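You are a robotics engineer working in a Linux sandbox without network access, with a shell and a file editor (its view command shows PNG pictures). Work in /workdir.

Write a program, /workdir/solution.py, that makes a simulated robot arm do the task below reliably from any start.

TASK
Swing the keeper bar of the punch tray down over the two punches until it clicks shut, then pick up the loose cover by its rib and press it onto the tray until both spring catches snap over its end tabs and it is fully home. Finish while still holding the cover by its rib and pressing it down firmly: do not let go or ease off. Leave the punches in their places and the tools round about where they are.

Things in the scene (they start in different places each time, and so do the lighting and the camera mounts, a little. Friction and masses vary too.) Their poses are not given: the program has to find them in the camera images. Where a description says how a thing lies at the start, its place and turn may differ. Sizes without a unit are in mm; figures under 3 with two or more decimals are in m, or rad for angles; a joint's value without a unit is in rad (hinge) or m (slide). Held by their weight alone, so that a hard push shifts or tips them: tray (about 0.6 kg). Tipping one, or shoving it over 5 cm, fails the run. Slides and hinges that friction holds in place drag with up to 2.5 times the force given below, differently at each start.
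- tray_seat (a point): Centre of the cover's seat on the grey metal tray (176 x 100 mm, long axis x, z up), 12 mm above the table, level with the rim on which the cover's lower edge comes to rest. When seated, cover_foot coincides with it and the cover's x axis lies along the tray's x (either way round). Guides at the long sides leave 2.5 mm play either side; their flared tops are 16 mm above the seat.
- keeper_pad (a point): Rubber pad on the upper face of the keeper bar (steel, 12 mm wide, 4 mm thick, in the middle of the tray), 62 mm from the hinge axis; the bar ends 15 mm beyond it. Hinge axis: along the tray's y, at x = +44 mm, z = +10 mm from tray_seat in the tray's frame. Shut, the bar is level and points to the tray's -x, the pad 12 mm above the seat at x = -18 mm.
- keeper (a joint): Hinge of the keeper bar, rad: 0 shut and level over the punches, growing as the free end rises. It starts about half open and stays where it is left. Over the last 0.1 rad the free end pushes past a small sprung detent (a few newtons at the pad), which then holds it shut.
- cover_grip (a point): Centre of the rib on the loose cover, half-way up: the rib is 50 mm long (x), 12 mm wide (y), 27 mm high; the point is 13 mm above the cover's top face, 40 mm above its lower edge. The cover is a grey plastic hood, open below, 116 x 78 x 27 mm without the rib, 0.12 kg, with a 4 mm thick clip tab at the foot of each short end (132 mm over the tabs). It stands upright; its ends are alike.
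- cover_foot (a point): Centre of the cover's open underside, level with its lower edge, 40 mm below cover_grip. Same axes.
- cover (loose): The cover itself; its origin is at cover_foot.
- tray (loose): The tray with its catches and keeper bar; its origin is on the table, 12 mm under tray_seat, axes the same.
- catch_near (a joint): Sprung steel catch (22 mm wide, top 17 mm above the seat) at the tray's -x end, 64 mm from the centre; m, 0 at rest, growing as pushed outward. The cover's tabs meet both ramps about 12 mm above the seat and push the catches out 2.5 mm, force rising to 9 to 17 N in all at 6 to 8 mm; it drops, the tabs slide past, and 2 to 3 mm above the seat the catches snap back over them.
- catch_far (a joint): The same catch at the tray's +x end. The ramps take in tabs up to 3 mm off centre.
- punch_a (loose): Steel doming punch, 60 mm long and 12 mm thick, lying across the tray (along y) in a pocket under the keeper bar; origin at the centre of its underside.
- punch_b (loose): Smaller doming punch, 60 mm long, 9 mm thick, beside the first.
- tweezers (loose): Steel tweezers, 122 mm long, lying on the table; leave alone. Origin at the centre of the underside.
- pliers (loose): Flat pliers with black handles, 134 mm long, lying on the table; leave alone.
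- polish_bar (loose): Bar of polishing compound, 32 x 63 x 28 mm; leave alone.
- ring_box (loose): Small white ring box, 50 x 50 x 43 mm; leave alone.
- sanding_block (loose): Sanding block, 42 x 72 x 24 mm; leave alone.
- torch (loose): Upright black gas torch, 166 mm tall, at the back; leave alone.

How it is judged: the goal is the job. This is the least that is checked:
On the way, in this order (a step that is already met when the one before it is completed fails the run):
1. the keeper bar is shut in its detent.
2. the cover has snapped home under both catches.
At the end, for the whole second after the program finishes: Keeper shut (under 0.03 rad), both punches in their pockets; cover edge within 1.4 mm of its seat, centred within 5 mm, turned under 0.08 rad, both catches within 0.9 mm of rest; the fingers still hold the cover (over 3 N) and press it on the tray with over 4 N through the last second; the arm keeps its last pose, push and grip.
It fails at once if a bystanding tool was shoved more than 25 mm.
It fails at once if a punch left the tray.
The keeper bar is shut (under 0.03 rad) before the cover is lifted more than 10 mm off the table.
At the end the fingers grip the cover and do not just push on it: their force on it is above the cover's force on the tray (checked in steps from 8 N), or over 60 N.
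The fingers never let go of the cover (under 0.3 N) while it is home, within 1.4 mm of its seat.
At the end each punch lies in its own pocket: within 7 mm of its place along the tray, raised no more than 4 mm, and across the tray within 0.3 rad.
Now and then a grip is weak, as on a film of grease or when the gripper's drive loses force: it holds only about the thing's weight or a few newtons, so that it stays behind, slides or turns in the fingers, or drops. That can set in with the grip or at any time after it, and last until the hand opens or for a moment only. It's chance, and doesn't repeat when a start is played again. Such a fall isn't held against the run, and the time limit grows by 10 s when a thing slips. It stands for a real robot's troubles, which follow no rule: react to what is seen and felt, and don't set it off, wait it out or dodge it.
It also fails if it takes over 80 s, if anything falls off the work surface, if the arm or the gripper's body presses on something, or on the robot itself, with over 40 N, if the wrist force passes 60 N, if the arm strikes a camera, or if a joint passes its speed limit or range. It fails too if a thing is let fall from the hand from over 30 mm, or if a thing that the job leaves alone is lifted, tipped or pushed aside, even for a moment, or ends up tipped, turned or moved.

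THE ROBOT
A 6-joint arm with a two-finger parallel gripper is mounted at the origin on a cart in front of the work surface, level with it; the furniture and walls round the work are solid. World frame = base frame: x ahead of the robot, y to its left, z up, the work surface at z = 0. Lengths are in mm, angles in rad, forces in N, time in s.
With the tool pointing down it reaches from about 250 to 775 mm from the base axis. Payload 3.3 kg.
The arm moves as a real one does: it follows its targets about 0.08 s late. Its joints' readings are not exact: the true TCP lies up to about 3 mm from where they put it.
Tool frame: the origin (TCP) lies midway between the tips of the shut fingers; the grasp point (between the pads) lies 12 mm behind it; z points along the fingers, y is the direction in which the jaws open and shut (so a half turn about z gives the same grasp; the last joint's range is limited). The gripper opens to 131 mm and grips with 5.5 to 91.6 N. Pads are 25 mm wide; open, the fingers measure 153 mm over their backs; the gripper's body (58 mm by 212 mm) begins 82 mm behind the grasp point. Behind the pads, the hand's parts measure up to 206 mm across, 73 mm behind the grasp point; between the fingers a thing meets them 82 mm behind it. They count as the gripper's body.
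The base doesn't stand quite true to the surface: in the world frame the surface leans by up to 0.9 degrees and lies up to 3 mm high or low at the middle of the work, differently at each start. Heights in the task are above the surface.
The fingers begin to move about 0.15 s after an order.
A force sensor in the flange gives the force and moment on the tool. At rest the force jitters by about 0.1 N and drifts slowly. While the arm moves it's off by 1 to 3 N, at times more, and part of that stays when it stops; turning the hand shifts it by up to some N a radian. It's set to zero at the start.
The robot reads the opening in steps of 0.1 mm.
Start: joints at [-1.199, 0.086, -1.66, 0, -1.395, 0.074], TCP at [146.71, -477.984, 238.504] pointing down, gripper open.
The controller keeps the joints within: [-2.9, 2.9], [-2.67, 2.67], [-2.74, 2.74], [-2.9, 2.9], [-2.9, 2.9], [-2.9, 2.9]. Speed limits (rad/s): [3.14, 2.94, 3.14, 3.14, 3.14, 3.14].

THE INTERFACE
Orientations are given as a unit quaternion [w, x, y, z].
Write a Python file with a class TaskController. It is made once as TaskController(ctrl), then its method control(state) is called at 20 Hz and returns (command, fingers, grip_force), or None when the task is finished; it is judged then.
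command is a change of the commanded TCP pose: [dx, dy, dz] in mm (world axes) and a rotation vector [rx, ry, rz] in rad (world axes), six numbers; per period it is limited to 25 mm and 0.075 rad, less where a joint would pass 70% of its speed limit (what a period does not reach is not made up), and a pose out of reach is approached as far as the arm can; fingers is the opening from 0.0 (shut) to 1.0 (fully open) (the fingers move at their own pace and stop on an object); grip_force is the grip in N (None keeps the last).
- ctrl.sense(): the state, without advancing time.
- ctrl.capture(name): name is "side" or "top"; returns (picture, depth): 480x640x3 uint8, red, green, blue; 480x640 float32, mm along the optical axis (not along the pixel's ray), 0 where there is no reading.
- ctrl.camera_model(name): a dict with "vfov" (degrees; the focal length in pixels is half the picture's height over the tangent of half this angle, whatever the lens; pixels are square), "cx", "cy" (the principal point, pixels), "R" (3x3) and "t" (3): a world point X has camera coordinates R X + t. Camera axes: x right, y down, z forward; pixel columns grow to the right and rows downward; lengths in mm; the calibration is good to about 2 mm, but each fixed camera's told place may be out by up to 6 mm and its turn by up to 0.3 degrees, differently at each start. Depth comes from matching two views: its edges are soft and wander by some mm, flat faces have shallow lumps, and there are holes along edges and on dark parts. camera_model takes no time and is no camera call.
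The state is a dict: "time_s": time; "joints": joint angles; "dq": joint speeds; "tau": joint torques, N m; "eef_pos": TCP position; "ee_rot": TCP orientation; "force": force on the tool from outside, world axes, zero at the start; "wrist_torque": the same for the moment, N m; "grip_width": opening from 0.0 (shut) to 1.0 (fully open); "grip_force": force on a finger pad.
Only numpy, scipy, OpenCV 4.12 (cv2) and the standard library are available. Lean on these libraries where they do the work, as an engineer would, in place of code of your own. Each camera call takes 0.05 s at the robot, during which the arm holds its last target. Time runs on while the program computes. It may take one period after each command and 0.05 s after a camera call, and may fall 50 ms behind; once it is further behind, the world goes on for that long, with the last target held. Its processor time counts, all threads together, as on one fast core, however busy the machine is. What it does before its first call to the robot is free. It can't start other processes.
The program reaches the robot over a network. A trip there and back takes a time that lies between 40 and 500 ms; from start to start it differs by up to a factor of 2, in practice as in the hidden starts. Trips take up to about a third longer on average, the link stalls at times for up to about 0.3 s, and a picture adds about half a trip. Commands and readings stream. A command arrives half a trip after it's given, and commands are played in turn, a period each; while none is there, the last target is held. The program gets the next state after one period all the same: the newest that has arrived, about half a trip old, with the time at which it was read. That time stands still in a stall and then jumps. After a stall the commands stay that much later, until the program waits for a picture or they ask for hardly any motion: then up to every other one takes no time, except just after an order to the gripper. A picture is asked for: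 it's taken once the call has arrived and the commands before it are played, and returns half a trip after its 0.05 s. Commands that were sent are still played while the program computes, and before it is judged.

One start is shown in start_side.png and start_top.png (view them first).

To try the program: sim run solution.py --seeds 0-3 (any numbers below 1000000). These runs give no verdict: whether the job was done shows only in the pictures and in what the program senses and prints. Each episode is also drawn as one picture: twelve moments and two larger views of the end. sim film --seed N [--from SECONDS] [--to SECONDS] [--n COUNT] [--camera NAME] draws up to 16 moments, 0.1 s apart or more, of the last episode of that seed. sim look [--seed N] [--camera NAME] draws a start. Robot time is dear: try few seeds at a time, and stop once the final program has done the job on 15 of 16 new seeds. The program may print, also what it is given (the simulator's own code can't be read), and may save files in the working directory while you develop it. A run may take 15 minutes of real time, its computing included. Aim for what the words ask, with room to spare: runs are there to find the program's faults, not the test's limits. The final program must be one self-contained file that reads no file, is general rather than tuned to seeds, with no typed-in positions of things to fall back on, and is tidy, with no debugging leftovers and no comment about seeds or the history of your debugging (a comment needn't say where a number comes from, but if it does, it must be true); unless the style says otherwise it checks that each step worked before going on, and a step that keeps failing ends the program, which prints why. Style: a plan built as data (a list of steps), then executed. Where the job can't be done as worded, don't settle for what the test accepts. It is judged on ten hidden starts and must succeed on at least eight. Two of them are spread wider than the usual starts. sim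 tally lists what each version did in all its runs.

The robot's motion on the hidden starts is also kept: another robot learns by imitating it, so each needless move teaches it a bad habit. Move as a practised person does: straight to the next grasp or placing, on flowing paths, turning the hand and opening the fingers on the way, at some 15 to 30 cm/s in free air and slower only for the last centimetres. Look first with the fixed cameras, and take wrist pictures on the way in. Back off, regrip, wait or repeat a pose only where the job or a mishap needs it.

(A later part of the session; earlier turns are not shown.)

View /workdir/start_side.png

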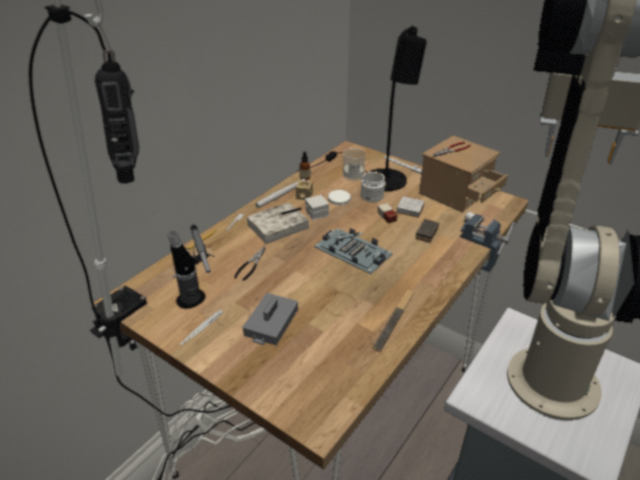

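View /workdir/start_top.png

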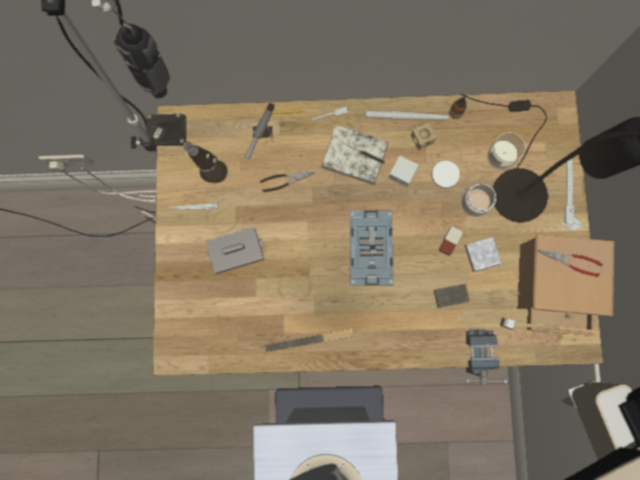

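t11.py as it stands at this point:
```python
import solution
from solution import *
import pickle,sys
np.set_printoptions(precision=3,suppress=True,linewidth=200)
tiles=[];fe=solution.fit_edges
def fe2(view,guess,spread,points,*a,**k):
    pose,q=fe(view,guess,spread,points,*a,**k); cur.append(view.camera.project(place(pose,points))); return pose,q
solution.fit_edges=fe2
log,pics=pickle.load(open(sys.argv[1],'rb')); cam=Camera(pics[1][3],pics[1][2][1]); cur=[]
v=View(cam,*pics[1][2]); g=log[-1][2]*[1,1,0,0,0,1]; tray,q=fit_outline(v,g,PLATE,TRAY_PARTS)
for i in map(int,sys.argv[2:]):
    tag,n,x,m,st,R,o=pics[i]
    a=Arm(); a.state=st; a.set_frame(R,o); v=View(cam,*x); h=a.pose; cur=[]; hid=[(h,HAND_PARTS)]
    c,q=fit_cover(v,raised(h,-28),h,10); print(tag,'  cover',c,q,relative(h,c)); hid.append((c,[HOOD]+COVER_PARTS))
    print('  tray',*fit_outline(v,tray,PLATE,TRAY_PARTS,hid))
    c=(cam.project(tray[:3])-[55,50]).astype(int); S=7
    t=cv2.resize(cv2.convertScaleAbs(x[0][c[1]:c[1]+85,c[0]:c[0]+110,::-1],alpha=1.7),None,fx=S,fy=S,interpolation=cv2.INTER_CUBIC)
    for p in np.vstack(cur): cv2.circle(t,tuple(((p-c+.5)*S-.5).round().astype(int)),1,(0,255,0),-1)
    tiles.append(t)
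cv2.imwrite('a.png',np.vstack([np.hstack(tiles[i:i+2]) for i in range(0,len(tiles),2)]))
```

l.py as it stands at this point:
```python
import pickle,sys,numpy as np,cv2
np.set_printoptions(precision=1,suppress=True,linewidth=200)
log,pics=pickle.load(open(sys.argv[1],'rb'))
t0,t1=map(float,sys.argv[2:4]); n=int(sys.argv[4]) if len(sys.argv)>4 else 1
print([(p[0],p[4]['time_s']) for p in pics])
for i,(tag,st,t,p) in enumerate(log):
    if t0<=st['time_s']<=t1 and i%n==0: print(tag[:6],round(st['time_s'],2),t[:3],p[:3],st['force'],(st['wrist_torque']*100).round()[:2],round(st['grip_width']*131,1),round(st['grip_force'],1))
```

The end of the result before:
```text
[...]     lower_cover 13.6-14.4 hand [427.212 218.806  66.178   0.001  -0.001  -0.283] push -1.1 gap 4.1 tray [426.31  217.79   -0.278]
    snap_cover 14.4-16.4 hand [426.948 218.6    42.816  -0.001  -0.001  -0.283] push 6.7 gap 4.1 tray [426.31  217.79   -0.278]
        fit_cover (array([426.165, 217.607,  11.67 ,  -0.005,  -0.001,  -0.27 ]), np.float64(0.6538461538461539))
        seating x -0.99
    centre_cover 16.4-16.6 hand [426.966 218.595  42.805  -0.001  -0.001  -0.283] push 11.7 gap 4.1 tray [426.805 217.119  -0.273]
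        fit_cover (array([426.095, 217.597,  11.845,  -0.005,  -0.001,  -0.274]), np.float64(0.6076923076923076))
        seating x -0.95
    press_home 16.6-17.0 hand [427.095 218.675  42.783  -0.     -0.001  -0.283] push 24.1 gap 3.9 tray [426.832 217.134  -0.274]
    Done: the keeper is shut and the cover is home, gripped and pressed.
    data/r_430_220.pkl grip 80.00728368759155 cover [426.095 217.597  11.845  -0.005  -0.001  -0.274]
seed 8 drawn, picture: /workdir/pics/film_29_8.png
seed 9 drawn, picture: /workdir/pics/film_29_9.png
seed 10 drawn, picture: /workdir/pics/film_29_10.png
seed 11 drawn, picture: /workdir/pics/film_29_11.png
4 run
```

```bash
cd /workdir; python3 t11.py data/r_430_220.pkl 5 6 7 7; python3 l.py data/r_430_220.pkl 11.3 13.7 | awk '{print $2,$(NF-1),$NF}' | tr '\n' ';'; python3 l.py data/r_550_130.pkl 14.3 20.9 2
```

View /workdir/a.png

```text
lower_cover   cover [426.452 216.206  45.898  -0.004   0.001  -0.269] 0.9097744360902256 [ -0.354  -1.287 -31.143  -0.006   0.002   0.011]
  tray [426.301 217.792  -0.      0.      0.     -0.278] 1.0
centre_cover   cover [426.158 217.592  11.651  -0.005  -0.001  -0.27 ] 0.6538461538461539 [ -0.529  -1.17  -31.154  -0.005   0.      0.012]
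  tray [426.795 217.121  -0.      0.      0.     -0.274] 1.0
press_home   cover [425.962 217.805  12.112  -0.005  -0.001  -0.274] 0.6153846153846154 [ -0.885  -1.139 -30.67   -0.004   0.      0.008]
  tray [426.804 217.139  -0.      0.      0.     -0.274] 1.0
press_home   cover [425.962 217.805  12.112  -0.005  -0.001  -0.274] 0.6153846153846154 [ -0.885  -1.139 -30.67   -0.004   0.      0.008]
  tray [426.804 217.139  -0.      0.      0.     -0.274] 1.0
0.1083), ('press_home', 17.0)];11.32 42.0 0.0;11.37 42.0 0.0;11.42 42.0 0.0;11.47 38.3 0.0;11.52 29.3 0.0;11.57 18.5 0.0;11.62 11.7 79.9;11.67 11.7 79.9;11.72 11.7 79.9;11.77 11.7 79.9;11.82 11.7 79.9;11.87 11.7 79.9;11.92 11.7 79.9;11.97 11.7 79.9;12.02 11.7 79.9;12.07 11.7 79.9;12.12 11.7 79.9;12.17 11.7 79.9;12.22 11.7 79.9;12.27 11.7 79.9;12.32 11.7 79.9;12.37 11.7 79.9;12.42 11.7 79.9;12.47 11.7 79.9;12.52 11.7 79.9;12.57 11.7 79.9;12.62 11.7 79.9;12.67 11.7 79.9;12.72 11.7 79.9;12.77 11.7 79.9;12.82 11.7 79.9;12.87 11.7 79.9;12.92 11.7 79.9;12.97 11.7 79.9;13.02 11.7 79.9;13.07 11.7 79.9;13.12 11.7 79.9;13.17 11.7 79.9;13.22 11.7 79.9;13.27 11.7 79.9;13.32 11.7 79.9;13.37 11.7 79.9;13.42 11.7 79.9;13.47 11.7 79.9;13.52 11.7 79.9;13.57 11.7 79.9;13.62 11.7 79.9;13.67 11.7 79.9;[('survey', 0.1417), ('survey', 0.4), ('shut_keeper', 5.925), ('lower_cover', 10.4583), ('take_fresh_hold', 12.3333), ('lower_cover', 13.725), ('centre_cover', 15.35), ('centre_cover', 16.5667), ('centre_cover', 17.5917), ('press_home', 19.0333), ('centre_cover', 19.275), ('centre_cover', 20.2167), ('press_home', 20.7917)]
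snap_c 14.35 [570.8 127.   45.8] [572.  127.1  48.6] [-4.  -0.   3.9] [-3. 83.] 11.7 79.0
snap_c 14.45 [570.8 127.   45.2] [572.2 127.2  48. ] [-4.3  0.5  3.6] [-1. 87.] 11.7 79.0
snap_c 14.55 [570.8 127.   44.7] [572.4 127.2  47.5] [-4.1  1.   4.5] [10. 84.] 11.7 79.0
snap_c 14.65 [570.8 127.   43.8] [572.2 127.1  46.6] [-3.2  1.3  4.2] [23. 64.] 11.7 79.0
snap_c 14.75 [570.8 127.   43. ] [572.  127.1  45.8] [-1.2  1.2  3.4] [20. 42.] 11.7 79.0
snap_c 14.85 [570.8 127.   42.2] [572. 127.  45.] [1.6 0.3 1.4] [  4. -10.] 11.7 79.0
snap_c 14.95 [570.8 127.   41. ] [571.  126.6  43.3] [-1.6  1.  -0.7] [ 4. -2.] 11.7 79.0
snap_c 15.05 [570.8 127.   41. ] [570.9 126.6  42.9] [-4.   1.5  7.8] [-2. 17.] 11.7 79.0
centre 15.47 [570.  127.1  41.1] [571.2 126.7  42.5] [-5.8  1.  13.4] [-26.  28.] 11.7 79.1
centre 15.57 [568.9 127.3  41.3] [571.3 126.7  42.5] [-6.   0.9 13.7] [-25.  28.] 11.7 79.1
centre 15.67 [567.7 127.5  41.5] [571.1 126.8  42.3] [-5.6  0.5 16.6] [-39.   3.] 11.7 79.1
centre 15.77 [566.5 127.8  41.6] [570.8 126.9  41.7] [-4.6  0.4 23.1] [-45. -67.] 11.7 79.6
centre 15.87 [565.4 128.   41.8] [570.7 126.9  41.6] [ 0.1 -0.4 16.9] [ -58. -158.] 11.7 79.8
centre 15.97 [564.2 128.2  42. ] [570.3 127.   41.6] [ 2.6 -0.2 13.8] [ -42. -200.] 11.7 79.7
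centre 16.07 [563.1 128.4  42.2] [569.2 127.2  41.6] [ 3.3 -0.3 12.3] [ -43. -212.] 11.7 79.7
centre 16.17 [562.8 128.4  42.2] [567.8 127.4  41.6] [ 2.8  0.5 11.9] [ -41. -207.] 11.7 79.7
centre 16.27 [562.8 128.4  42.2] [566.5 127.6  41.7] [ 3.3  0.5 10.1] [ -39. -202.] 11.7 79.7
centre 16.57 [562.6 128.5  42.2] [565.7 127.7  41.7] [ 3.3 -0.1 10.5] [ -38. -200.] 11.7 79.7
centre 16.75 [561.4 128.7  42. ] [565.8 127.7  41.7] [ 3.3 -0.1 10.5] [ -38. -199.] 11.7 79.7
centre 16.85 [560.2 128.9  41.9] [565.7 127.7  41.7] [ 3.3 -0.4 11.9] [ -37. -201.] 11.7 79.7
centre 16.95 [559.1 129.1  41.7] [565.1 127.8  41.6] [ 3.7 -0.3 12.4] [ -52. -212.] 11.7 79.7
centre 17.05 [557.9 129.3  41.5] [563.9 128.1  41.6] [ 3.9 -0.4 12.2] [ -54. -215.] 11.7 79.7
centre 17.15 [557.1 129.5  41.4] [562.9 128.3  41.6] [ 3.7 -1.1 13. ] [ -57. -217.] 11.7 79.8
centre 17.25 [557.1 129.5  41.4] [561.9 128.5  41.5] [ 4.3 -0.7 13.8] [ -60. -227.] 11.7 79.8
centre 17.35 [557.1 129.5  41.4] [561.  128.7  41.5] [ 4.  -0.5 13.9] [ -59. -226.] 11.7 79.8
centre 17.74 [556.3 129.6  41.4] [560.8 128.8  41.5] [ 3.9 -0.6 13.4] [ -59. -223.] 11.7 79.8
centre 17.84 [555.2 129.8  41.3] [560.8 128.8  41.5] [ 4.  -0.6 13.5] [ -59. -224.] 11.7 79.8
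centre 17.93 [554.1 130.   41.3] [560.5 128.8  41.4] [ 5.1 -0.5 13.3] [ -58. -243.] 11.7 79.8
centre 18.03 [553.  130.2  41.3] [559.5 129.   41.4] [ 4.4 -0.5 14.2] [ -56. -234.] 11.7 79.8
centre 18.13 [551.9 130.4  41.2] [558.3 129.2  41.4] [ 3.8 -0.6 13.5] [ -57. -234.] 11.7 79.8
centre 18.23 [551.7 130.4  41.2] [557.2 129.5  41.4] [ 3.9 -0.6 14.3] [ -61. -235.] 11.7 79.8
centre 18.33 [551.7 130.4  41.2] [556.2 129.7  41.4] [ 3.9 -0.5 14.1] [ -59. -234.] 11.7 79.8
press_ 18.43 [551.7 130.4  40.6] [555.6 129.8  41.4] [ 3.7 -0.4 14.1] [ -54. -232.] 11.7 79.8
press_ 18.53 [551.7 130.4  39.7] [555.5 129.8  41.5] [ 4.  -0.7 14.2] [ -57. -231.] 11.7 79.8
press_ 18.63 [551.7 130.4  39.5] [555.5 129.8  41.4] [ 2.  -0.5 15.9] [ -57. -193.] 11.7 79.8
press_ 18.74 [551.7 130.4  39.3] [555.5 129.8  41.3] [-0.7  0.2 20.8] [ -48. -152.] 11.7 79.8
centre 19.27 [551.4 130.5  39.3] [555.4 129.8  41.2] [-1.9  0.3 22.3] [ -35. -131.] 11.7 79.8
centre 19.43 [550.4 130.7  39.7] [555.4 129.9  41.2] [-1.8  0.4 21.8] [ -36. -132.] 11.7 79.8
centre 19.52 [549.3 130.9  40. ] [555.3 129.9  41. ] [-1.3 -1.  20.6] [ -67. -149.] 11.7 79.9
centre 19.62 [548.3 131.   40.4] [555.  130.   40.6] [ 2.4 -1.4 19.9] [ -67. -237.] 11.7 79.9
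centre 19.73 [547.3 131.2  40.8] [554.2 130.2  40.7] [ 3.8 -0.1 16.4] [ -39. -236.] 11.7 79.9
centre 19.82 [547.  131.3  40.9] [552.9 130.3  40.8] [ 3.2  0.4 14.4] [ -34. -224.] 11.7 79.9
centre 19.93 [547.  131.3  40.9] [551.5 130.5  40.9] [ 3.5  0.6 12.3] [ -26. -229.] 11.7 79.9
press_ 20.22 [547.  131.3  40.3] [550.7 130.6  40.9] [ 3.8  0.4 12.3] [ -24. -235.] 11.7 79.9
press_ 20.39 [547.  131.3  39.1] [550.6 130.6  40.9] [ 3.7  0.3 12.3] [ -27. -235.] 11.7 79.9
press_ 20.49 [547.  131.3  39. ] [550.6 130.6  40.9] [ 1.8  0.2 14.8] [ -29. -194.] 11.7 79.9
press_ 20.79 [547.  131.3  38.9] [550.6 130.6  40.8] [-2.7  0.6 23. ] [ -19. -110.] 11.7 79.9
```

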